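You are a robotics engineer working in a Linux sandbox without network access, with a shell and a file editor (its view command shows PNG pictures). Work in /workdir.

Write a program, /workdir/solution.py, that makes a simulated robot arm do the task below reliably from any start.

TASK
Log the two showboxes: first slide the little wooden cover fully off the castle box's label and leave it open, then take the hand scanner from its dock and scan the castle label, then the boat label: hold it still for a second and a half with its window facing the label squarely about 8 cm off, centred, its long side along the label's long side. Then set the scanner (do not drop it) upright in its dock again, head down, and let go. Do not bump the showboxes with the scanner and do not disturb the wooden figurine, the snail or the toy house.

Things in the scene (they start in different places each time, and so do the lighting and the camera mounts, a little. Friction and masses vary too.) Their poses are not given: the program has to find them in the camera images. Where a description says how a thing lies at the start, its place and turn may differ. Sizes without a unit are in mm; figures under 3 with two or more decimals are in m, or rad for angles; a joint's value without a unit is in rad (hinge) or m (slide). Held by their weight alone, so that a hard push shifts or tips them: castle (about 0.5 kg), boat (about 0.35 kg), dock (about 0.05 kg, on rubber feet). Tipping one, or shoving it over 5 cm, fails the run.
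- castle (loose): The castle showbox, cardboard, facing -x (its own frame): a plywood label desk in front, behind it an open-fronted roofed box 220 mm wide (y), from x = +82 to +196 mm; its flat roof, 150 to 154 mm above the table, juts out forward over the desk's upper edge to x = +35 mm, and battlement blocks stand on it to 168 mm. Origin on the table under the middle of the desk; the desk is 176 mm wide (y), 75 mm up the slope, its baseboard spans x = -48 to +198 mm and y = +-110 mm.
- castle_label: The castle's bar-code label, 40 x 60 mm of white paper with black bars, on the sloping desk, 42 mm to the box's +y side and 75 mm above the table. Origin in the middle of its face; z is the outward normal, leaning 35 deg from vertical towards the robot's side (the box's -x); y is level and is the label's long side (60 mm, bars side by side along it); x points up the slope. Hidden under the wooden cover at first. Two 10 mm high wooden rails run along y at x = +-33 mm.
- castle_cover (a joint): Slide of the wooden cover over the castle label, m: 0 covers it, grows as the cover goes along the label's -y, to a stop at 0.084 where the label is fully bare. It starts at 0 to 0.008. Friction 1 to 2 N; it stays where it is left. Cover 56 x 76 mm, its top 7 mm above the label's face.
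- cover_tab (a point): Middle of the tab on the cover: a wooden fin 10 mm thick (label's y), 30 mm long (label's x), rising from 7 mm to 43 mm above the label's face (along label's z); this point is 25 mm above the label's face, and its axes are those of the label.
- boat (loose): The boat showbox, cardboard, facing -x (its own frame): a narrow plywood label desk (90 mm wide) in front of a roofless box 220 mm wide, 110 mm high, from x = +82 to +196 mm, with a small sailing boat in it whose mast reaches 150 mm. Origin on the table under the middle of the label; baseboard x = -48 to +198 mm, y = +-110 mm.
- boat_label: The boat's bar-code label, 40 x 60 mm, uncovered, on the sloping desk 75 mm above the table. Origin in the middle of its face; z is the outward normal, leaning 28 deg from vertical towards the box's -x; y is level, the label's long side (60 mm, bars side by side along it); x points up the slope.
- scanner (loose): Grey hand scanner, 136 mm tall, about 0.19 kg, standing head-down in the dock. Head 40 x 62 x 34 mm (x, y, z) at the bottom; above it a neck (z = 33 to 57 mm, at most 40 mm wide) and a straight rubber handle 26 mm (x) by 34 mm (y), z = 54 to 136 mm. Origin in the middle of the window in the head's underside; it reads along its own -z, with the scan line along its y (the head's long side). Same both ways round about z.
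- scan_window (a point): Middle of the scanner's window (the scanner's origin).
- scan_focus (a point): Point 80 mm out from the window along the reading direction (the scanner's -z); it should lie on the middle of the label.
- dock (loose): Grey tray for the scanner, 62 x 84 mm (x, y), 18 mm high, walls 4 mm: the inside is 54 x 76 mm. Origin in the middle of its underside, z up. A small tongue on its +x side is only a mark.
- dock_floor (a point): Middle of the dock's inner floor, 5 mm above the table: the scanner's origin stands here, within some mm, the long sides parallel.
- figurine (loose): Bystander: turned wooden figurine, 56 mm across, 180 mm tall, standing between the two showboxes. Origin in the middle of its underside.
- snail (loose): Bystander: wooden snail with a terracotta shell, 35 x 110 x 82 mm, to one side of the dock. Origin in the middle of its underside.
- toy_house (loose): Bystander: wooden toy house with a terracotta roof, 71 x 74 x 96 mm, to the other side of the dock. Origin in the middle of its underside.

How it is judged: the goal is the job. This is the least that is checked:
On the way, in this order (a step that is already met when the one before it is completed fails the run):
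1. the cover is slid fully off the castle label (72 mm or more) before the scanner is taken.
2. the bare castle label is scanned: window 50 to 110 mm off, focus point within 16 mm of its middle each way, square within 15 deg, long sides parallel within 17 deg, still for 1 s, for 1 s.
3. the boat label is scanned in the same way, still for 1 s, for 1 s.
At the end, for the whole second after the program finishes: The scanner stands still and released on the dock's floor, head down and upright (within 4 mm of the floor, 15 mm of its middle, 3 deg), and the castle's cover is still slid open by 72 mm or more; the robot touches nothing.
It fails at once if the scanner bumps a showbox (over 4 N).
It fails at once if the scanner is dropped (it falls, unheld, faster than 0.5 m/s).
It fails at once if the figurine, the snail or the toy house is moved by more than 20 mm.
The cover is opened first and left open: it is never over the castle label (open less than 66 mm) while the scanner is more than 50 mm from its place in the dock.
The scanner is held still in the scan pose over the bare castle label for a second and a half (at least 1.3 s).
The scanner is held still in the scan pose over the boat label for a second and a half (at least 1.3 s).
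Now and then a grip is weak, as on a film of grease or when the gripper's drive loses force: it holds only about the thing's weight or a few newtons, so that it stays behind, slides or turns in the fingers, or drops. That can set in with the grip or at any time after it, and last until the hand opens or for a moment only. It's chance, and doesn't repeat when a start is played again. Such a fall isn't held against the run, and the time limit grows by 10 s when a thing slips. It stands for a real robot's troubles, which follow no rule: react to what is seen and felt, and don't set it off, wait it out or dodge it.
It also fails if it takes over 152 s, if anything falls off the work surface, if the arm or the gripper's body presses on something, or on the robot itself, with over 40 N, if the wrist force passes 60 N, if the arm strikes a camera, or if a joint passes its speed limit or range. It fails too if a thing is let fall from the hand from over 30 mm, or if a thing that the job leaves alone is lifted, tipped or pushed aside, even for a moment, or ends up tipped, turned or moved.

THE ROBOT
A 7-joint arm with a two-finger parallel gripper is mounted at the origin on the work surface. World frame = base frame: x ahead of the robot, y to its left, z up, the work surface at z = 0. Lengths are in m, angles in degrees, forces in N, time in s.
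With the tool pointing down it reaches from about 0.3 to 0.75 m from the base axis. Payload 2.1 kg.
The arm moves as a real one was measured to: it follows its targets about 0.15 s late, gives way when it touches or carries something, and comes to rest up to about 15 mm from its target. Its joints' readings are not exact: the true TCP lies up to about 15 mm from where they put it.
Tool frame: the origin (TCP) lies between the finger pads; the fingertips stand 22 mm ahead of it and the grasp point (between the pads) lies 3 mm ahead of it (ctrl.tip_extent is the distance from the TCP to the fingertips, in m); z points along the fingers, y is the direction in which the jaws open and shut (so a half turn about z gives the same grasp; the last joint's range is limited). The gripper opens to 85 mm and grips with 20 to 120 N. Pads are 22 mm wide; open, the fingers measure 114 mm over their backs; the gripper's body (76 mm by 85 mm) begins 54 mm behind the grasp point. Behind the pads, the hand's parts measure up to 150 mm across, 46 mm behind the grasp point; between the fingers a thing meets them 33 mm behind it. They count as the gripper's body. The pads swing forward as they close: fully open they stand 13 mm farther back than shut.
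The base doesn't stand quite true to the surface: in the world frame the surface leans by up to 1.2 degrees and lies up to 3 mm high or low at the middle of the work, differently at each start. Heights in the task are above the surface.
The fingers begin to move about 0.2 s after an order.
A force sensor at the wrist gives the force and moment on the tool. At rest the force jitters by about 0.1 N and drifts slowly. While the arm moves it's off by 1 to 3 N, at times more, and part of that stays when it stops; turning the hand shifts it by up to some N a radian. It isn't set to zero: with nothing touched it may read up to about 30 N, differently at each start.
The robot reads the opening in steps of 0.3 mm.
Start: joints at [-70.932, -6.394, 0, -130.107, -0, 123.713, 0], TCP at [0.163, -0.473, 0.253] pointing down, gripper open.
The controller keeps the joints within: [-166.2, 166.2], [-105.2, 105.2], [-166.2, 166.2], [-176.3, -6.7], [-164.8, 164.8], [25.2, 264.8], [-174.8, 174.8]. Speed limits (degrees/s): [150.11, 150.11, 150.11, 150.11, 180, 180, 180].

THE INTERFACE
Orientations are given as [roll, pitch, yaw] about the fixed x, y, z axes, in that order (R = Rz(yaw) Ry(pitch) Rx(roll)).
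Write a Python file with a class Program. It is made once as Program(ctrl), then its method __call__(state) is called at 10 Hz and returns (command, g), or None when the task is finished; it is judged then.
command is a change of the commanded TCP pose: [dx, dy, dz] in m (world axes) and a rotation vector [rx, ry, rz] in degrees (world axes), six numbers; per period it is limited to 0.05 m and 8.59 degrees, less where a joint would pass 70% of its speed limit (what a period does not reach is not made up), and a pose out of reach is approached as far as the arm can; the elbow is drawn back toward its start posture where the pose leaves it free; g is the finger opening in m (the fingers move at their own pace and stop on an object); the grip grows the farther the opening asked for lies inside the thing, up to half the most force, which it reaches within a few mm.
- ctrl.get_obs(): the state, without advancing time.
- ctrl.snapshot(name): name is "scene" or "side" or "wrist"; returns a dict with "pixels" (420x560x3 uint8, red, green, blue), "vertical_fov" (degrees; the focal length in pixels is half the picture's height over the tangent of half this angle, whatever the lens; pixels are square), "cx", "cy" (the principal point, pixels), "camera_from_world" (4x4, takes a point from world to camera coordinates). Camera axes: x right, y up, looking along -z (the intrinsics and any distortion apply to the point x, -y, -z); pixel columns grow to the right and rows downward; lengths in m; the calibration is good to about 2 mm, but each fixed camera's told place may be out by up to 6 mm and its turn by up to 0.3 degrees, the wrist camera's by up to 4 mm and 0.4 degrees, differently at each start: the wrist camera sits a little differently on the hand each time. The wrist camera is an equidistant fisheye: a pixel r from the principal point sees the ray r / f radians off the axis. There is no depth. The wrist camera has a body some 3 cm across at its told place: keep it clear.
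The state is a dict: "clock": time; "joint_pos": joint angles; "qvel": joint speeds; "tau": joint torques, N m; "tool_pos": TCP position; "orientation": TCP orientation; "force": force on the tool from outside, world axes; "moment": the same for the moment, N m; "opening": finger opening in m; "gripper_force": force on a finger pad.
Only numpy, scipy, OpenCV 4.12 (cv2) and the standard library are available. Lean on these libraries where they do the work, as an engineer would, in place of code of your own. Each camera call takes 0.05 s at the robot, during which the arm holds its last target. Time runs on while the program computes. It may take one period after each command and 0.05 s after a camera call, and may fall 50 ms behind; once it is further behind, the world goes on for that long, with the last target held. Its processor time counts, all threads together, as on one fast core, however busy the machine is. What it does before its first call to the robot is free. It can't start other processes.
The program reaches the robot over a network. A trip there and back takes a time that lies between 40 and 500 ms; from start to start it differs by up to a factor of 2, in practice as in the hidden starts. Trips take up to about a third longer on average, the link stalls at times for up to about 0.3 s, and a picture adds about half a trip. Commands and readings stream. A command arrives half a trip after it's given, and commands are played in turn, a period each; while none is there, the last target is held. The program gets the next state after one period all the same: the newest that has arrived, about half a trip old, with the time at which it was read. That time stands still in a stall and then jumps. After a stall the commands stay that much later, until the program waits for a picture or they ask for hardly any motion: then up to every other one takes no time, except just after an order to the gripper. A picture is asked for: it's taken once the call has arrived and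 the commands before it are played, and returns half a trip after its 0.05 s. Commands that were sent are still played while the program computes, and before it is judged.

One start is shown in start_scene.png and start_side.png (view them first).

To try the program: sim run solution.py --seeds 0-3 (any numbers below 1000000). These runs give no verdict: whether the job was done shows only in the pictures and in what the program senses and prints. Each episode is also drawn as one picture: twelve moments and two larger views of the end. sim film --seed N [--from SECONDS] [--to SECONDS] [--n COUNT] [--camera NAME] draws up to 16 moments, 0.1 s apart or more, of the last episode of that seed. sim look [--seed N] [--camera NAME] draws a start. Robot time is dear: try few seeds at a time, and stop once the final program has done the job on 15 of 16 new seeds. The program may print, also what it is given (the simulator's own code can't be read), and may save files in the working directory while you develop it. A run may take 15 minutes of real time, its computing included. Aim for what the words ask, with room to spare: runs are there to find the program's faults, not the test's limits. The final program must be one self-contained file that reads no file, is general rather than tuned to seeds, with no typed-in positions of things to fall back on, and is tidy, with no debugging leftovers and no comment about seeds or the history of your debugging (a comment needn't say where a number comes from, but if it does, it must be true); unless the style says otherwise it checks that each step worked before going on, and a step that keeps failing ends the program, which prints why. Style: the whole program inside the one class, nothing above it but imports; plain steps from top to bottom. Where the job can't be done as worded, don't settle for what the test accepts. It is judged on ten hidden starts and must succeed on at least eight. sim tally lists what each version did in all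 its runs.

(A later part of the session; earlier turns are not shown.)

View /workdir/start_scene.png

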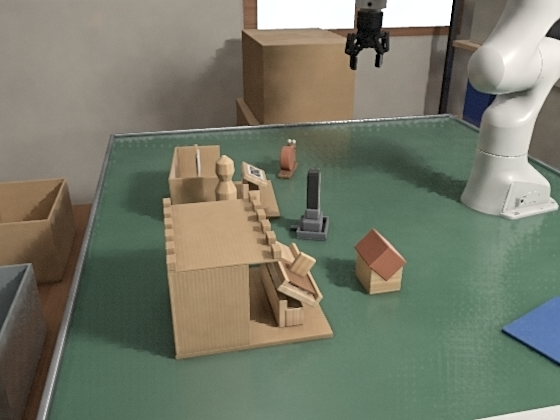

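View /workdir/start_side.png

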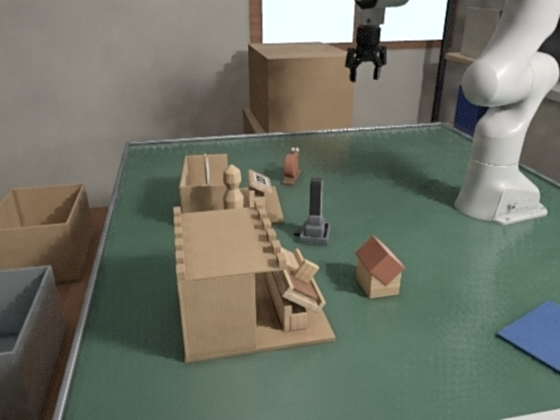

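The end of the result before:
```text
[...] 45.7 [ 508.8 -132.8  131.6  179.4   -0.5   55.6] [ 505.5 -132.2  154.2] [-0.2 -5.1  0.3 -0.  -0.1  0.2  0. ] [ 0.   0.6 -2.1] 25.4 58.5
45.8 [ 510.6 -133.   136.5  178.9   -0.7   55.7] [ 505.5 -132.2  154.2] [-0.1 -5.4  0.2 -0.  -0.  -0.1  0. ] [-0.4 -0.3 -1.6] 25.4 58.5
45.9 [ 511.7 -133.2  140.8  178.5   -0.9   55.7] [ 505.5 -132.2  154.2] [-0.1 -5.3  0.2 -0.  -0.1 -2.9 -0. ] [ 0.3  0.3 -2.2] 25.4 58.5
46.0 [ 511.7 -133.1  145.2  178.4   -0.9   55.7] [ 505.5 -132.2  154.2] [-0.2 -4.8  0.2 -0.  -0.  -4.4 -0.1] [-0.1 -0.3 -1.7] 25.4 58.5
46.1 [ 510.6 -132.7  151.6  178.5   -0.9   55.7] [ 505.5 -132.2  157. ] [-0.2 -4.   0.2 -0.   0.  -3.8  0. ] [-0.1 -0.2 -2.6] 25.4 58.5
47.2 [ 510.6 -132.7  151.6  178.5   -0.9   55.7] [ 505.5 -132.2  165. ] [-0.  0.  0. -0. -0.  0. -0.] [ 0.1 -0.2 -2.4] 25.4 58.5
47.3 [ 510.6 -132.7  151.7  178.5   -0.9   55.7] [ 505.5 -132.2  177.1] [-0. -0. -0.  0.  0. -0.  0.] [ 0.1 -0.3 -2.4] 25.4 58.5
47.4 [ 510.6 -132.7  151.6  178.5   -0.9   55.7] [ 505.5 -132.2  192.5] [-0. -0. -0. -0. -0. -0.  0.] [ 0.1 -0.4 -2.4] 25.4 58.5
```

```bash
cd /workdir; cp solution.py v1.py; python3 - <<'E'
from ed import *
s=src()
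head='''import cv2
import numpy as np
from scipy import ndimage
from scipy.optimize import differential_evolution, least_squares
from scipy.spatial.transform import Rotation


class Program:
    """Opens the castle's cover, scans both labels and puts the scanner back in its dock.

    The job is the generator `job`, which yields one command per period. Poses are 4x4 frames
    in metres, angles are in degrees, and shapes are lists of blocks written in millimetres.
    """

    OPEN = 0.085
    HALF_OPEN = 0.06
    DOWN = np.diag([1.0, -1.0, -1.0, 1.0])
    HALF_TURN = np.diag([-1.0, -1.0, 1.0, 1.0])
    JOINT_RANGE = np.array([(-166.2, 166.2), (-105.2, 105.2), (-166.2, 166.2), (-176.3, -6.7),
                            (-164.8, 164.8), (25.2, 264.8), (-174.8, 174.8)])
    JOINT_LAG = np.radians([0.1, 0.12, 0.1, 0.12, 0.42, 0.75, 0.9])  # how far each joint stops short
    CLEAR_HEIGHT = 0.23  # well above the tallest thing on the table
    SCAN_DISTANCE = 0.08
    SCAN_TIME = 1.6
    COVER_OPEN = 0.083

    class Failed(Exception):
        """A step keeps failing, so the job ends."""

    class ScannerLost(Exception):
        """The scanner is neither in the hand nor where it should stand."""

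    def __init__(self, ctrl):
        cv2.setNumThreads(1)
        self.ctrl = ctrl
        self.describe_things()
        self.state = ctrl.get_obs()
        self.start_joints = np.array(self.state["joint_pos"])
        self.joint_offsets = np.zeros(7)
        self.mount_error = np.eye(4)
        self.table = np.eye(4)
        self.things = {}
        self.overviews = []
        self.target = self.tool()  # where the commands sent so far should bring the tool
        self.target_joints = self.start_joints
        self.joint_lead = np.zeros(7)
        self.jaws = self.OPEN
        self.held = None  # the scanner's pose in the tool frame while it is carried
        self.steps = self.job()

    def __call__(self, state):
        self.state = state
        try:
            return next(self.steps, None)
        except self.Failed as reason:
            print("Stopped:", reason)
            return None

    # ---- The job ----

    def job(self):
        yield from self.survey()
        self.find_boxes()
        self.calibrate()
        self.find_small_things()
        yield from self.open_cover()

        # With a grip that slips or doesn't suit the scans, the scanner is docked and taken afresh.
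        to_scan = ["castle", "boat"]
        for _ in range(5):
            try:
                good_grip = yield from self.take_scanner(to_scan)
                while to_scan and good_grip:
                    good_grip = yield from self.scan(to_scan[0])
                    if good_grip:
                        print("Scanned the", to_scan.pop(0), "label.")
                yield from self.dock_scanner()
                if not to_scan:
                    print("Done: the scanner stands in its dock.")
                    return
            except self.ScannerLost as reason:
                print("Looking for the scanner:", reason)
                self.held = None
                yield from self.survey()
                self.find_lost_scanner()
        raise self.Failed("the scanner keeps slipping or getting lost")

    def survey(self):
        """Takes three pictures from high above the work area."""
        stations = [((.42, -.22, .45), 18), ((.52, 0, .48), 8), ((.42, .22, .45), 18)]
        yield from self.move(self.aloft(self.target))
        self.jaws = self.OPEN
        self.overviews = []
        for place, lean in stations if self.target[1, 3] < 0 else reversed(stations):
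            yield from self.move(self.pose(place, (0, -lean, 0)) @ self.DOWN, speed=.35)
            self.overviews.append((yield from self.look()))

    def open_cover(self):
        lean = min((10, 3, 20), key=lambda lean: sum(self.strain(self.tab_grip(slide, lean)) for slide in (0, .04, .08)))
        yield from self.travel(self.raised(self.tab_grip(.02, lean), .1))
        slide = yield from self.measure_cover(expected=0)
        for _ in range(3):
            slide = yield from self.slide_cover(slide, lean)
            slide = yield from self.measure_cover(expected=slide)
            if slide > .077:
                print(f"The cover is open by {slide * 1000:.0f} mm.")
                return
        raise self.Failed("the cover does not open fully")

    def slide_cover(self, slide, lean):
        """Slides the cover by its tab and returns how far open it should be now.

        The cover can be stiffer than the castle's hold on the table, so the hand presses down meanwhile.
        """
        grip, along = self.tab_grip(slide, lean), -self.things["castle"][:3, 1]
        self.jaws = .045
        yield from self.move(self.raised(grip, .03), speed=.12)
        yield from self.settle(.008)
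        yield from self.move(grip, speed=.08)
        yield from self.settle(.003)
        unloaded = self.state["force"][2]
        yield from self.shut_jaws()
        if .006 < self.state["opening"] < .014 and (yield from self.press(unloaded, 8)):
            shut_at = self.tool()[:3, 3] @ along - slide
            for _ in range(3):
                yield from self.move(self.pose((self.COVER_OPEN - slide) * along) @ self.target, speed=.06)
                yield from self.rest()
                slide = self.tool()[:3, 3] @ along - shut_at
                self.note("slid", None, slide, self.state["force"][2] - unloaded)
                if slide > self.COVER_OPEN - .002:
                    break
            yield from self.move(self.raised(self.target, self.tool()[2, 3] - self.target[2, 3]))
        self.jaws = .045
        yield from self.wait(6)
        yield from self.move(self.raised(self.target, .1))
        self.jaws = self.OPEN
        return slide

    def take_scanner(self, to_scan):
        """Picks the scanner up and returns whether the grip suits the scans that are left."""
        for _ in range(3):
            grip, suits_scans = self.choose_grip(to_scan)
            self.jaws = self.OPEN
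            yield from self.travel(self.raised(self.things["scanner"] @ grip, .065))
            yield from self.measure_scanner()
            self.jaws = self.HALF_OPEN
            yield from self.move(self.things["scanner"] @ grip, speed=.08)
            yield from self.settle(.002)
            self.held = None
            held = np.linalg.inv(self.tool()) @ self.things["scanner"]
            yield from self.shut_jaws()
            if .02 < self.state["opening"] < .042 and self.state["gripper_force"] > 30:
                self.held = self.squared(held, grip)
                yield from self.move(self.raised(self.target, .025), speed=.05)
                if self.check_hold((yield from self.look()), play=4):
                    return suits_scans
                yield from self.set_down(self.raised(self.target, self.things["scanner"][2, 3] - (self.target @ self.held)[2, 3]))
            print("The grip did not hold; taking it again.")
            yield from self.let_go()
        raise self.Failed("no firm grip on the scanner")

    def scan(self, name):
        """Holds the scanner still over a label; returns False if it slips in the fingers meanwhile."""
        yield from self.travel(self.raised(self.hand_for(self.scan_pose(name)), .03))
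        view = yield from self.look()
        if not self.check_hold(view):
            return False
        self.refit(name, [view], (12, 12, 10, 1, 1, 3), self.carried(view))
        for _ in range(3):
            yield from self.move(self.hand_for(self.scan_pose(name), may_turn=False), speed=.07)
            yield from self.settle(.004)
            still = yield from self.hold_still(self.SCAN_TIME)
            view = yield from self.look()
            if not self.check_hold(view):
                return False
            self.refit(name, [view], (6, 6, 6, 1, 1, 2), self.carried(view))
            window = np.linalg.inv(self.label(name)) @ view["tool"] @ self.held
            focus = self.apply(window, np.array([0, 0, -self.SCAN_DISTANCE]))
            skew = min(np.linalg.norm(self.turn(way)) for way in (window, window @ self.HALF_TURN))
            self.note("AIM " + name, None, focus * 1000, skew, still, view["joints"])
            if still and np.abs(focus).max() < .009 and skew < 8:
                return True
        raise self.Failed(f"the scanner does not come to rest squarely over the {name} label")

    def dock_scanner(self):
        for _ in range(4):
            yield from self.travel(self.raised(self.hand_for(self.seat()), .05))
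            before, view = self.held, (yield from self.look())
            self.check_hold(view)
            if np.linalg.norm(self.turn(np.linalg.inv(before) @ self.held)) > 8:
                continue
            self.refit("dock", [view], (8, 8, 0, 0, 0, 6), self.carried(view))
            seated = self.hand_for(self.seat(), may_turn=False)
            yield from self.move(self.raised(seated, .022), speed=.06)
            yield from self.settle(.002)
            if (yield from self.set_down(seated)):
                break
            print("The scanner did not reach the dock's floor; trying again.")
        else:
            raise self.Failed("the scanner does not go into its dock")
        yield from self.let_go()
        self.things["scanner"] = self.seat()
        yield from self.measure_scanner()
        if not self.is_docked():
            raise self.ScannerLost("it does not stand in its dock")

    def set_down(self, goal):
        """Lowers the scanner until it is borne; returns whether that was at the goal's height."""
        hanging = self.state["force"][2]
        yield from self.move(goal, speed=.035)
        borne = yield from self.press(hanging, 2.5)
        self.note("DOWN", np.linalg.inv(goal @ self.held) @ self.tool() @ self.held, borne)
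        return borne and self.tool()[2, 3] - goal[2, 3] < .008

    def let_go(self):
        self.held = None
        self.jaws = self.HALF_OPEN
        yield from self.wait(7)
        yield from self.move(self.raised(self.target, .075), speed=.1)

    # ---- Choosing poses ----

    def tab_grip(self, slide, lean):
        return self.things["castle"] @ self.pose((-.021, .042 - slide, .112), (0, -lean, 0)) @ self.DOWN

    def scan_pose(self, name):
        return self.label(name) @ self.pose((0, 0, self.SCAN_DISTANCE))

    def seat(self):
        return self.things["dock"] @ self.pose((0, 0, .005))

    def choose_grip(self, to_scan):
        """Returns the tool's pose in the scanner's frame, and whether it suits the scans as well as the dock.

        Straight grips on the handle's broad sides come first: there the pads bear the leaning scanner's moment.
        """
        options = []
        for slant in (0, 20, -20, 45, -45, 60, -60, 75, -75):
            height, back = (.114, 0) if abs(slant) < 45 else (.095, .017)
            for turn in (90, -90, 0, 180):
                grip = self.pose((0, 0, height), (0, 0, turn)) @ self.pose(turn=(0, slant, 0)) @ self.pose((0, 0, back)) @ self.DOWN
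                picking = self.strain(self.things["scanner"] @ grip)
                if picking >= 1:
                    continue
                docking, *scanning = [min(self.strain(place @ grip), self.strain(place @ self.HALF_TURN @ grip))
                                      for place in (self.seat(), *map(self.scan_pose, to_scan))]
                worst = max(picking, docking, *scanning)
                self.note("grip", None, slant, turn, picking, docking, *scanning)
                if worst < .1:
                    return grip, True
                if docking < 1:
                    options.append((worst if worst < 1 else 1 + max(picking, docking), grip))
        if not options:
            raise self.Failed("the scanner lies where the hand cannot take it safely")
        worst, grip = min(options, key=lambda option: option[0])
        return grip, worst < 1

    def squared(self, held, grip):
        """The scanner's pose in the tool frame once the pads have centred it and turned it flat against them."""
        error = held @ grip
        return self.pose(error[:3, 3] * (1, 0, 1), self.turn(error) * (0, 1, 0)) @ np.linalg.inv(grip)

    def hand_for(self, place, may_turn=True):
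        """The tool pose that brings the carried scanner to a place, whichever way round is easier."""
        def effort(hand):
            swing = np.linalg.norm(self.turn(hand @ self.DOWN) - self.turn(self.target @ self.DOWN))
            return swing / 1000 + (self.strain(hand) if may_turn else 0)

        return min((way @ np.linalg.inv(self.held) for way in (place, place @ self.HALF_TURN)), key=effort)

    def strain(self, hand):
        """0 for a tool pose with room to spare; 1 or more at a joint limit, out of reach or in a collision."""
        joints = self.joints_for(hand)
        if joints is None:
            return 10
        margins = np.minimum(joints - self.JOINT_RANGE[:, 0], self.JOINT_RANGE[:, 1] - joints)
        points = self.apply(hand, self.hand_points)
        gap = min((np.abs(self.apply(np.linalg.inv(centre), points)) - half).max(1).min()
                  for name, shape in self.obstacles.items() for centre, half in self.placed(self.things[name], shape))
        height = self.apply(np.linalg.inv(self.table), points)[:, 2].min()
        room = np.r_[margins / (15, 15, 15, 12, 15, 15, 30), gap / .02, height / .004]
        return (np.maximum(0, 1 - room) ** 2).sum()

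    # ---- Moving the arm ----

    def send(self, command):
        yield command, self.jaws
        if self.held is not None and self.state["opening"] < .012:
            raise self.ScannerLost("it slipped out of the fingers")

    def wait(self, periods):
        for _ in range(periods):
            yield from self.send(np.zeros(6))

    def rest(self):
        """Waits for the commands on their way to be played and for the tool to stop."""
        yield from self.wait(7)
        for _ in range(15):
            speed = self.jacobian(self.state["joint_pos"]) @ np.radians(self.state["qvel"])
            if np.linalg.norm(speed[:3]) < .003:
                return
            yield from self.wait(1)

    def hold_still(self, seconds):
        """Returns True once the tool has stayed within a millimetre for this long."""
        place, since = self.tool()[:3, 3], self.state["clock"]
        for _ in range(60):
            yield from self.wait(1)
            if np.linalg.norm(self.tool()[:3, 3] - place) > .001:
                place, since = self.tool()[:3, 3], self.state["clock"]
            if self.state["clock"] - since >= seconds:
                return True
        return False

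    def shut_jaws(self):
        self.jaws = 0
        for _ in range(20):
            yield from self.wait(1)
            if self.state["gripper_force"] > 30:
                break
        yield from self.wait(2)

    def move(self, goal, speed=.25):
        """Moves smoothly in a straight line, leading each joint by as much as it will stop short."""
        start, end = (np.r_[frame[:3, 3], self.turn(frame @ self.DOWN)] for frame in (self.target, goal))
        change = end - start
        seconds = max(np.linalg.norm(change[:3]) / speed, np.linalg.norm(change[3:]) / 70)
        if seconds < 1e-6:
            return
        for share in np.linspace(0, 1, int(15 * seconds) + 4)[1:]:
            target = self.pose(*np.split(start + change * share ** 2 * (3 - 2 * share), 2)) @ self.DOWN
            step = self.difference(target, self.target)
            jacobian = self.jacobian(self.target_joints)
            joint_step = np.linalg.pinv(jacobian, rcond=.01) @ step
            lead = np.clip(self.joint_lead + 4 * joint_step, -self.JOINT_LAG, self.JOINT_LAG)
            step += jacobian @ (lead - self.joint_lead)
            self.target, self.target_joints, self.joint_lead = target, self.target_joints + np.degrees(joint_step), lead
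            yield from self.send(np.r_[step[:3], np.degrees(step[3:])])

    def settle(self, tolerance):
        """Makes up for the distance at which the arm comes to rest from its target."""
        goal = self.target
        for corrections_left in (3, 2, 1, 0):
            yield from self.rest()
            self.target, self.target_joints = self.tool(), self.state["joint_pos"]
            self.note("settle", np.linalg.inv(goal) @ self.tool())
            if not corrections_left or np.linalg.norm(self.target[:3, 3] - goal[:3, 3]) < tolerance:
                return
            yield from self.move(goal, speed=.08)

    def press(self, unloaded, force):
        """Lowers the target until the tool presses down with this force; the arm gives about 1 mm per newton."""
        for _ in range(4):
            missing = force - (self.state["force"][2] - unloaded)
            yield from self.move(self.raised(self.target, -np.clip(missing + 2, 1, 10) / 1000), speed=.03)
            yield from self.rest()
            self.note("press", self.tool(), self.state["force"][2] - unloaded)
            if self.state["force"][2] - unloaded > force:
                return True
        return False

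    def aloft(self, hand):
        """The pose raised, if need be, until the fingers and what they carry clear everything on the table."""
        below = self.ctrl.tip_extent if self.held is None else np.linalg.norm(self.held[:3, 3])
        return self.raised(hand, max(0, self.CLEAR_HEIGHT + below - hand[2, 3]))

    def travel(self, goal):
        """Goes up, across above everything on the table, and straight down to the goal."""
        change = self.difference(goal, self.target)
        if np.linalg.norm(change[:2]) > .02 or np.linalg.norm(change[3:]) > .2:
            yield from self.move(self.aloft(self.target))
            yield from self.move(self.aloft(goal))
        yield from self.move(goal, speed=.18)

    # ---- The arm's geometry ----

    def joint_frames(self, joints):
        """The frames of the seven joints and, last, of the tool."""
        frames = [np.eye(4)]
        for link, angle in zip(self.links, np.radians([*joints, 0])):
            cos, sin = np.cos(angle), np.sin(angle)
            frames.append(frames[-1] @ link @ [[cos, -sin, 0, 0], [sin, cos, 0, 0], [0, 0, 1, 0], [0, 0, 0, 1]])
        return np.array(frames[1:])

    def tool(self):
        return self.joint_frames(self.state["joint_pos"] + self.joint_offsets)[-1]

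    def jacobian(self, joints):
        frames = self.joint_frames(joints)
        axes = frames[:-1, :3, 2]
        return np.c_[np.cross(axes, frames[-1, :3, 3] - frames[:-1, :3, 3]), axes].T

    def joints_for(self, hand):
        """The joint angles for a tool pose, with the elbow drawn toward its start posture; None if out of reach."""
        heading = np.degrees(np.arctan2(hand[1, 3], hand[0, 3]))
        joints = np.r_[heading, self.start_joints[1:6], heading - self.turn(hand @ self.DOWN)[2]]
        for pull in [.15] * 12 + [0] * 4:
            error = self.difference(hand, self.joint_frames(joints)[-1])
            jacobian, drawn = self.jacobian(joints), pull * np.radians(self.start_joints - joints)
            step = np.degrees(drawn + np.linalg.pinv(jacobian, rcond=.01) @ (error - jacobian @ drawn))
            joints += step / max(1, np.abs(step).max() / 25)
        return joints if np.linalg.norm(error) < .002 else None

    # ---- Finding things ----

    def plan_views(self, layer, height):
        """Each overview's colour layer as a map of the level at this height; NaN where it is out of the picture."""
        return np.array([self.sample(view, layer, self.grid + (0, 0, height), np.nan) for view in self.overviews])

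    def agreed_plan(self, layer, height):
        """Map of the places at this height that have the layer's colour in every overview that shows them."""
        plans = self.plan_views(layer, height)
        return np.where(np.isfinite(plans).sum(0) > 1, np.fmin.reduce(plans), 0)

    def match_footprint(self, plan, template, yaws):
        """The place and turn at which a template (+1 inside, -1 around, by x and y) best matches a map."""
        x, y = np.mgrid[-50:51, -50:51] * self.cell
        matches = []
        for yaw in np.radians(yaws):
            signs = template(x * np.cos(yaw) + y * np.sin(yaw), y * np.cos(yaw) - x * np.sin(yaw))
            matches.append(cv2.filter2D(plan, -1, (signs > 0) / (signs > 0).sum() - (signs < 0) / (signs < 0).sum()))
        k, i, j = np.unravel_index(np.argmax(matches), np.shape(matches))
        return self.pose(self.grid[i, j], (0, 0, yaws[k]))

    def find_boxes(self):
        """Finds the two baseboards by their colour, then tells the boxes apart by their edges."""
        def baseboard_front(x, y):
            outside = np.maximum(-.048 - x, np.abs(y) - .11)
            return -np.sign(outside) * (outside < .025) * (x < .08)

        floor, fits = self.agreed_plan("wood", 0), []
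        for _ in range(2):
            guess = self.match_footprint(floor, baseboard_front, range(-60, 61, 4))
            local = self.apply(np.linalg.inv(guess), self.grid)
            floor[(local[..., 0] > -.06) & (np.abs(local[..., 1]) < .125)] = 0
            view = min(self.overviews, key=lambda view: abs(view["tool"][1, 3] - guess[1, 3]))
            fits.append([self.fit([view], self.shapes[name], guess, (25, 25, 25, 3, 3, 8), spacing=.01)
                         for name in ("castle", "boat")])
            self.note("box", guess, [round(float(f[1]), 2) for f in fits[-1]])
        castle, boat = max((fits[0][0], fits[1][1]), (fits[1][0], fits[0][1]), key=lambda pair: pair[0][1] + pair[1][1])
        self.things.update(castle=castle[0], boat=boat[0])

    def calibrate(self):
        """Finds the joint offsets, camera mount, table lean and box poses that make the overviews agree."""
        names, sightings = ("castle", "boat"), []
        for name in names:
            shape = self.shapes[name]
            for view in self.overviews:
                frame, score = self.fit([view], shape, self.things[name], (25, 25, 25, 3, 3, 3), spacing=.01, passes=3)
                points, _ = self.outline(shape, .02)
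                points = points[self.visible(view, self.apply(frame, points), self.placed(frame, shape))]
                self.note("sight " + name, frame, score, len(points))
                if score > .7 and len(points) > 30:
                    sightings.append((view, name, points, self.project(view, self.apply(frame, points))))
            if not any(sighting[1] == name for sighting in sightings):
                raise self.Failed(f"the {name} showbox is not to be seen")

        def misfit(values):
            self.joint_offsets, mount, lean, places = np.split(values, (7, 13, 16))
            self.mount_error = self.pose(mount[:3] / 1000, mount[3:])
            self.table = self.pose((.55, 0, lean[2] / 1000), (*lean[:2], 0)) @ self.pose((-.55, 0, 0))
            for name, (x, y, yaw) in zip(names, places.reshape(2, 3)):
                self.things[name] = self.table @ self.pose((x / 1000, y / 1000, 0), (0, 0, yaw))
            for view in self.overviews:
                self.locate_camera(view)
            pixels = [self.project(view, self.apply(self.things[name], points)) - seen for view, name, points, seen in sightings]
            return np.r_[self.joint_offsets, mount[:3] / 1.5, mount[3:] / .15, lean / (.6, .6, 2), np.vstack(pixels).ravel() / 4]

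        places = [(*self.things[name][:2, 3] * 1000, self.turn(self.things[name])[2]) for name in names]
        misfit(least_squares(misfit, np.r_[np.zeros(16), np.ravel(places)], loss="soft_l1", max_nfev=12).x)
        self.note("calibrated", self.table, self.joint_offsets, np.vstack([self.project(view, self.apply(self.things[name], points)) - seen for view, name, points, seen in sightings]).std(), len(sightings))

    def find_column(self, layer, heights, free):
        """The free place where a colour stands out most as a narrow upright column, and by how much."""
        column = np.mean([self.agreed_plan(layer, height) for height in heights], 0)
        column = (cv2.GaussianBlur(column, (0, 0), 3) - cv2.GaussianBlur(column, (0, 0), 9)) * free
        return self.table @ self.pose(self.grid[np.unravel_index(column.argmax(), column.shape)]), column.max()

    def outside_boxes(self, front):
        """Map of the places within reach that lie beside the showboxes or before this x of theirs."""
        free = np.linalg.norm(self.grid, axis=2) < .82
        for name in ("castle", "boat"):
            local = self.apply(np.linalg.inv(self.things[name]), self.grid)
            free &= (local[..., 0] < front) | (np.abs(local[..., 1]) > .125)
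        return free

    def find_small_things(self):
        """Finds the docked scanner and the bystanders; the two terracotta toys need not be told apart."""
        free = self.outside_boxes(-.06)
        for name, layer, heights in (("dock", "grey", (.01, .04, .07, .1, .125)),
                                     ("toy", "clay", (.065,)), ("other toy", "clay", (.065,)),
                                     ("figurine", "pale", (.01, .05, .09, .13, .165))):
            self.things[name], strength = self.find_column(layer, heights, free)
            self.note(name, self.things[name], strength)
            if strength < .2 and layer != "clay":
                raise self.Failed(f"the {name} is not to be seen")
            free &= np.linalg.norm(self.grid - self.things[name][:3, 3], axis=2) > .07
        fits = [self.fit(self.overviews, self.shapes["docked"], self.things["dock"] @ self.pose(turn=(0, 0, yaw)),
                         (12, 12, 2, 0, 0, 20), spacing=.008) for yaw in range(-75, 90, 30)]
        self.things["dock"], _ = max(fits, key=lambda fit: fit[1])
        self.things["scanner"] = self.seat()
        self.note("dock", self.things["dock"], [round(float(f[1]), 2) for f in fits])

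    def find_lost_scanner(self):
        """Finds the scanner standing or lying anywhere, and whatever it may have shifted in its fall."""
        def lying_scanner(x, y):
            outside = np.maximum(np.abs(x) - .068, np.abs(y) - np.where(x < -.034, .026, .016))
            return -np.sign(outside) * (outside < .02)

        for name in ("castle", "boat"):
            self.refit(name, self.overviews, (20, 20, 3, 0, 0, 8))
        free = self.outside_boxes(.08)
        standing, _ = self.find_column("grey", (.04, .07, .1, .125), free)
        grey = np.nan_to_num(self.plan_views("grey", .022)).mean(0) * free
        lying = self.table @ self.match_footprint(grey, lying_scanner, range(0, 360, 10))
        middles = [standing @ self.pose((0, 0, .072), (0, 0, yaw)) for yaw in (-60, 0, 60)]
        middles += [lying @ self.pose((0, 0, height), (0, 0, end)) @ self.pose(turn=(0, pitch, 0)) @ self.pose(turn=(0, 0, roll))
                    for end in (0, 180) for height, pitch, roll in ((.018, 94, 0), (.027, 98, 90), (.03, 90, 45), (.03, 90, -45))]
        to_window = self.pose((0, 0, -.068))
        shape, boxes = self.placed(to_window, self.shapes["scanner"]), self.solid("castle") + self.solid("boat")
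        fits = [self.fit(self.overviews, shape, middle, (12, 12, 14, 14, 14, 30), boxes, spacing=.006, passes=3) for middle in middles]
        middle, score = max(fits, key=lambda fit: fit[1])
        self.note("FOUND", middle @ to_window, [round(float(f[1]), 2) for f in fits])
        if score < .4:
            raise self.Failed("the scanner is not to be seen")
        self.things["scanner"] = middle @ to_window
        self.refit("dock", self.overviews, (25, 25, 0, 0, 0, 25), self.solid("scanner"))

    def measure_cover(self, expected):
        """Looks at the castle and returns how far its cover is open."""
        view = yield from self.look()
        if not any(self.refit("castle", [view], reach) for reach in ((12, 12, 10, 1, 1, 3), (30, 40, 10, 1, 1, 12))):
            raise self.Failed("the castle is not where it was seen")
        label, readings = self.label("castle"), []
        for guess in np.linspace(0, .084, 9):
            cover, score = self.fit([view], self.shapes["cover"], label @ self.pose((0, -guess, 0)), (0, 6, 0, 0, 0, 0),
                                    self.solid("castle"), passes=1)
            slide = -(np.linalg.inv(label) @ cover)[1, 3]
            readings.append((score - 2 * abs(slide - expected), slide))
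        self.note("cover", None, max(readings)[1], [round(float(r[0]), 2) for r in readings])
        return max(readings)[1]

    def is_docked(self):
        offset = np.linalg.inv(self.seat()) @ self.things["scanner"]
        return (np.abs(offset[:3, 3]) < (.012, .012, .007)).all() and offset[2, 2] > np.cos(np.radians(4))

    def measure_scanner(self):
        """Looks closely at the scanner below the hand."""
        view = yield from self.look()
        if self.is_docked():
            offset = np.linalg.inv(self.seat()) @ self.things["scanner"]
            self.things["scanner"] = self.seat() @ self.pose(offset[:3, 3] * (1, 1, 0), self.turn(offset) * (0, 0, 1))
            seen = self.refit("scanner", [view], (10, 10, 0, 0, 0, 12), self.solid("dock"))
            self.refit("dock", [view], (10, 10, 0, 0, 0, 10), self.solid("scanner"))
        else:
            seen = self.refit("scanner", [view], (6, 6, 6, 3, 3, 6), self.solid("castle") + self.solid("boat"))
        if not seen:
            raise self.ScannerLost("it is not where it was expected")

    def check_hold(self, view, play=1):
        """Measures the scanner's pose in the hand; returns False if it has slipped or the grip has gone slack."""
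        hand, shape = view["tool"], self.placed(self.held, self.shapes["scanner"])
        kept, kept_score = self.fit([view], shape, hand, (play, play, 0, play / 4, play / 2, 0), spacing=.002)
        slips = [self.fit([view], shape, hand @ self.pose(turn=(0, turn, 0)) @ self.pose((0, 0, slide)), (8, 0, 12, 0, 9, 0))
                 for slide in (.006, .028) for turn in (0, -16, 16, -32, 32)]
        slipped, slipped_score = max(slips, key=lambda fit: fit[1])
        slipped, slipped_score = self.fit([view], shape, slipped, (2, 1, 3, 0, 2, 0), spacing=.002, passes=1)
        shift = np.linalg.norm(((slipped - kept) @ self.held)[:3, 3])
        moved = shift > .006 and slipped_score > kept_score + .12
        self.held = np.linalg.inv(hand) @ (slipped if moved else kept) @ self.held
        self.note("held", self.held, kept_score, slipped_score, shift, self.state["gripper_force"])
        if moved or self.state["gripper_force"] < 30:
            print("The scanner has slipped in the fingers." if moved else "The grip has gone slack.")
            return False
        return True

    def refit(self, name, views, reach, others=()):
        """Updates a thing's pose from the pictures, if it is seen clearly there; returns whether it is."""
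        small = name in ("scanner", "dock")
        frame, score = self.fit(views, self.shapes[name], self.things[name], reach, others, spacing=.003 if small else .006)
        self.note("refit " + name, np.linalg.inv(self.things[name]) @ frame, score)
        seen = score > (.42 if small else .55)
        if seen:
            self.things[name] = frame
        return seen

'''
s=head+s[s.index("    def fit(self"):]
open('solution.py','w').write(s)
rep("            self.held = None\n            held =","            held =")
rep("        self.locate_camera(view)\n\n        colour","        self.locate_camera(view)\n        self.target, self.target_joints = view[\"tool\"], view[\"joints\"]\n\n        colour")
rep('''            "figurine": [block(26, 26, (0, 180))],
            "toy": [block(50, 50, (0, 96))],
            "other toy": [block(50, 50, (0, 96))],
        }
''','''        }
        self.obstacles = {
            "castle": [block((-48, 198), 110, (0, 4)), block((35, 198), 110, (0, 168)),
                       block(37.5, (-130, 46), (-40, 0), castle_label)],
            "boat": [block((-48, 198), 110, (0, 4)), block((82, 198), 110, (0, 150)), block(30, 45, (0, 90))],
            "dock": [block(31, 42, (0, 18))],
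            "figurine": [block(26, 26, (0, 180))],
            "toy": [block(55, 55, (0, 96))],
            "other toy": [block(55, 55, (0, 96))],
        }
        body, wrist = block(38, 43, (-150, -51)), block(50, 50, (-300, -150))
        camera = block((-88, -52), (1, 37), (-140, -104))
        fingers = self.finger_shape(self.HALF_OPEN) + self.finger_shape(.026)
        self.hand_points, _ = self.outline(fingers + [body, wrist, camera], .012)
''')
meth('hand_shape','')
rep("self.block(18, (side * gap, side * (gap + 32)), (-50, tip - 38))","self.block(18, (side * (gap + 6), side * (gap + 32)), (-50, tip - 38))")
rep("    def block(self, x, y, z,","    def carried(self, view):\n        return self.placed(view[\"tool\"] @ self.held, self.shapes[\"scanner\"])\n\n    def block(self, x, y, z,")
rep("    def raised(self","    def difference(self, goal, frame):\n        \"\"\"The shift (m) and the turn (radians) from a frame to a goal, in world axes.\"\"\"\n        return np.r_[goal[:3, 3] - frame[:3, 3], np.radians(self.turn(goal @ np.linalg.inv(frame)))]\n\n    def raised(self")
E
sed -i 's/P.ctrl=C();/P.ctrl=C();P.mount_error=np.eye(4);/' show.py
cat > t7.py <<'E'
from show import *
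P.note=lambda w,T,*a:print(w,fmt(T),np.round(a,3).tolist())
for s in (5,6):
    V,L,N,dq,tab=load(s);P.start_joints=L[0][0]['joint_pos']
    for v in V[3:]: print(v['joints'],P.joints_for(tool(v['st']))-v['joints'])
    V=[prep(v) for v in V]
    for d in (P.pose(),P.pose((0,0,-.012)),P.pose((0,0,-.025)),P.pose((0,0,-.005),(0,20,0))):
        H=P.pose((0,0,.116))@P.DOWN@P.pose(turn=(0,0,0 if s==5 else -90));P.held=H;print('--',fmt(d))
        for i in range(6,12):
            P.state=V[i]['st'];t=time.process_time()
            if i>6: P.held=d@H
            P.check_hold(V[i],4 if i==6 else 1)
            if i==6: H=P.held
    print(time.process_time()-t)
E
OMP_NUM_THREADS=1 python3 t7.py | grep -v "^The"
```

```text
[  -6.9   -2.4   -9.9 -135.7    1.7  142.3  -10.4] [-32.7  -0.2  32.7   0.    2.3  -0.1  -1.7]
[ -24.6   -0.9    1.  -134.1    7.5  145.4  -24.6] [-18.8  -0.1  18.8   0.    0.5  -0.   -0.4]
[  -4.2    7.2    7.8 -124.5   -0.2  132.2    6. ] [-22.2   1.1  22.6   0.   -4.3  -0.1   3.1]
[   2.9   11.     0.8 -126.5   -1.1  140.1    6.6] [-27.3   1.5  27.5   0.2  -8.9  -0.5   6.2]
[  -6.8  -25.7  -13.1 -170.3   -6.7  179.7   -6.5] [-1.4  0.1  4.7 -0.  12.1  0.  -8.6]
[  -0.5  -29.6  -21.4 -173.2   -6.8  182.9  -11.2] [ 0.  -0.   2.6 -0.1  8.8  0.  -6.2]
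[  14.1    4.4   22.4 -123.8  -40.7  140.9   76.2] [-18.7   1.1  19.1   0.3  -2.5  -1.2   1.5]
[  35.7    3.9    0.5 -124.   -40.2  140.9   78.1] [-40.5   1.4  41.4   0.5  -4.4  -2.1   2.7]
[  10.2    8.7   -6.9 -126.7    1.8  136.2    6. ] [-36.1   1.2  36.5   0.1  -8.5  -0.2   6. ]
[   5.4    8.9   -1.6 -122.    -1.2  131.6    8.7] [-30.4   1.3  31.1   0.1  -7.   -0.4   4.9]
-- [0. 0. 0. 0. 0. 0.]
held [ -0.5   0.  116.  179.6  -0.8   0. ] [0.559, 0.617, 0.002, 59.037]
held [ -1.2   0.4 116.  179.3  -1.    0. ] [0.565, 0.561, 0.001, 59.1]
held [ -0.5  -0.8 116.  179.7  -0.7  -0. ] [0.536, 0.595, 0.005, 59.102]
held [ -0.5  -0.6 116.  179.8  -0.7  -0. ] [0.59, 0.478, 0.021, 59.074]
held [ -0.4  -0.5 116.  179.6  -0.7   0. ] [0.542, 0.575, 0.002, 59.064]
held [ -0.   -0.5 116.  179.9  -0.2  -0. ] [0.577, 0.6, 0.006, 59.041]
-- [  0.   0. -12.   0.   0.   0.]
held [ -0.5   0.  116.  179.6  -0.8   0. ] [0.559, 0.617, 0.002, 59.037]
held [ -1.3   0.2 115.1 179.6  -0.8   0. ] [0.341, 0.559, 0.012, 59.1]
held [ -0.2  -0.8 120.6 179.6  -0.9   0. ] [0.295, 0.595, 0.017, 59.102]
held [ -0.4  -0.6 118.2 179.6  -1.2   0. ] [0.371, 0.629, 0.014, 59.074]
held [ -0.1  -0.7 117.4 179.6  -0.9   0. ] [0.384, 0.574, 0.013, 59.064]
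held [ -0.   -0.4 120.5 179.6  -0.7   0. ] [0.393, 0.601, 0.017, 59.041]
-- [  0.   0. -25.   0.   0.   0.]
held [ -0.5   0.  116.  179.6  -0.8   0. ] [0.559, 0.617, 0.002, 59.037]
held [ -0.   -0.9 118.  179.6  -1.    0. ] [0.369, 0.561, 0.027, 59.1]
held [ -0.1  -0.7 120.6 179.6  -0.8   0. ] [0.302, 0.593, 0.03, 59.102]
held [ -0.5  -0.6 118.  179.6  -1.2   0. ] [0.352, 0.629, 0.027, 59.074]
held [ -0.1  -0.8 117.6 179.6  -1.    0. ] [0.33, 0.574, 0.027, 59.064]
held [ -0.2  -0.3 120.7 179.6  -0.9   0. ] [0.401, 0.601, 0.03, 59.041]
-- [ 0.  0. -5.  0. 20.  0.]
held [ -0.5   0.  116.  179.6  -0.8   0. ] [0.559, 0.617, 0.002, 59.037]
held [ -1.3   0.2 115.3 179.6  -0.8   0. ] [0.083, 0.561, 0.04, 59.1]
held [ -0.3  -0.8 120.7 179.6  -0.9   0. ] [0.062, 0.595, 0.044, 59.102]
held [ -0.4  -0.6 118.  179.6  -1.2   0. ] [0.061, 0.63, 0.041, 59.074]
held [  7.9   0.2 124.6 179.6   6.1   0. ] [0.009, 0.528, 0.04, 59.064]
held [ -0.2  -0.3 121.9 179.6  -1.1   0. ] [0.071, 0.602, 0.043, 59.041]
0.4185822699999999
[  22.7   10.     9.8 -118.4   -9.9  135.    41.4] [-25.6   2.2  26.6   0.3  -7.6  -1.2   5.1]
[  30.6    4.2   -3.7 -125.2   -9.7  139.3   38.2] [-42.3   1.2  42.8   0.2  -5.5  -0.7   3.8]
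[  -3.5    3.9  -11.4 -127.2    2.3  130.   -71.1] [-36.9   0.3  37.2  -0.   -3.4   0.    2.5]
[ -13.4    5.5   -1.5 -132.    -0.8  139.9  -70.9] [-28.2   0.7  28.2   0.   -4.5  -0.1   3.2]
[  15.8   -4.5   28.2 -137.2  -51.8  144.1    0.1] [-26.   -2.5  25.5  -0.5   4.3   2.4  -2.7]
[  34.4   -5.8    8.5 -138.6  -51.8  148.1   -2.7] [-45.1  -4.2  44.4  -1.2  10.1   4.8  -6.5]
[   5.2   -3.   -30.5 -133.8   25.6  155.2 -133.6] [-44.7   0.4  44.6   0.3   4.1  -0.9  -2.8]
[ -20.4   -2.5   -5.1 -134.2   27.   155.3 -131.6] [-19.3  -0.   19.3   0.1   1.6  -0.4  -1.1]
[ -19.5    4.3    4.  -130.3    0.3  134.4  -68.9] [-21.6   0.5  21.8   0.   -2.5  -0.    1.8]
[ -14.1    0.8    0.2 -132.2   -6.9  137.4  -61.2] [-24.7   0.1  24.7   0.   -0.6  -0.    0.4]
-- [0. 0. 0. 0. 0. 0.]
held [ -3.6  -2.5 116.  179.1  -1.1  90. ] [0.593, 0.607, 0.004, 58.454]
held [ -3.8  -2.7 116.  179.2  -0.8  90. ] [0.685, 0.698, 0.001, 58.575]
held [ -3.4  -2.4 116.  179.3  -0.8  90. ] [0.667, 0.7, 0.004, 58.594]
held [ -3.4  -2.5 116.  179.1  -0.8  90. ] [0.661, 0.75, 0.005, 58.566]
held [ -2.   -2.6 116.  179.8  -0.8  90. ] [0.757, 0.762, 0.003, 58.51]
held [ -1.9  -2.2 116.  179.8  -0.9  90. ] [0.62, 0.679, 0.004, 58.496]
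-- [  0.   0. -12.   0.   0.   0.]
held [ -3.6  -2.5 116.  179.1  -1.1  90. ] [0.593, 0.607, 0.004, 58.454]
held [  -3.3   -2.6  115.2 -179.7   -1.1   90. ] [0.524, 0.698, 0.011, 58.575]
held [  -3.4   -2.1  114.8 -179.9   -1.1   90. ] [0.528, 0.69, 0.011, 58.594]
held [   0.2   -2.7  112.4 -178.7   -1.1   90. ] [0.519, 0.749, 0.009, 58.566]
held [  -1.8   -2.5  113.2 -179.6   -1.1   90. ] [0.563, 0.762, 0.009, 58.51]
held [  -0.4   -2.5  113.8 -179.3   -1.1   90. ] [0.492, 0.674, 0.011, 58.496]
-- [  0.   0. -25.   0.   0.   0.]
held [ -3.6  -2.5 116.  179.1  -1.1  90. ] [0.593, 0.607, 0.004, 58.454]
held [  -3.8   -2.6  115.4 -180.    -1.1   90. ] [0.481, 0.699, 0.024, 58.575]
held [   0.8   -2.7  114.5 -178.1   -1.1   90. ] [0.484, 0.7, 0.024, 58.594]
held [   0.2   -2.6  112.5 -178.7   -1.1   90. ] [0.476, 0.75, 0.022, 58.566]
held [  -1.7   -2.5  113.  -179.5   -1.1   90. ] [0.501, 0.762, 0.022, 58.51]
held [   1.8   -2.5  115.2 -177.9   -1.1   90. ] [0.454, 0.679, 0.025, 58.496]
-- [ 0.  0. -5.  0. 20.  0.]
held [ -3.6  -2.5 116.  179.1  -1.1  90. ] [0.593, 0.607, 0.004, 58.454]
held [  -3.7   -2.6  115.6 -180.    -1.1   90. ] [0.222, 0.699, 0.041, 58.575]
held [   0.9   -2.7  114.6 -178.1   -1.1   90. ] [0.222, 0.7, 0.036, 58.594]
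held [   0.2   -2.6  112.3 -178.6   -1.1   90. ] [0.217, 0.75, 0.037, 58.566]
held [  -1.6   -2.5  113.3 -179.5   -1.1   90. ] [0.187, 0.762, 0.038, 58.51]
held [  -0.4   -2.4  113.8 -179.3   -1.1   90. ] [0.196, 0.674, 0.037, 58.496]
0.3866272500000001
```

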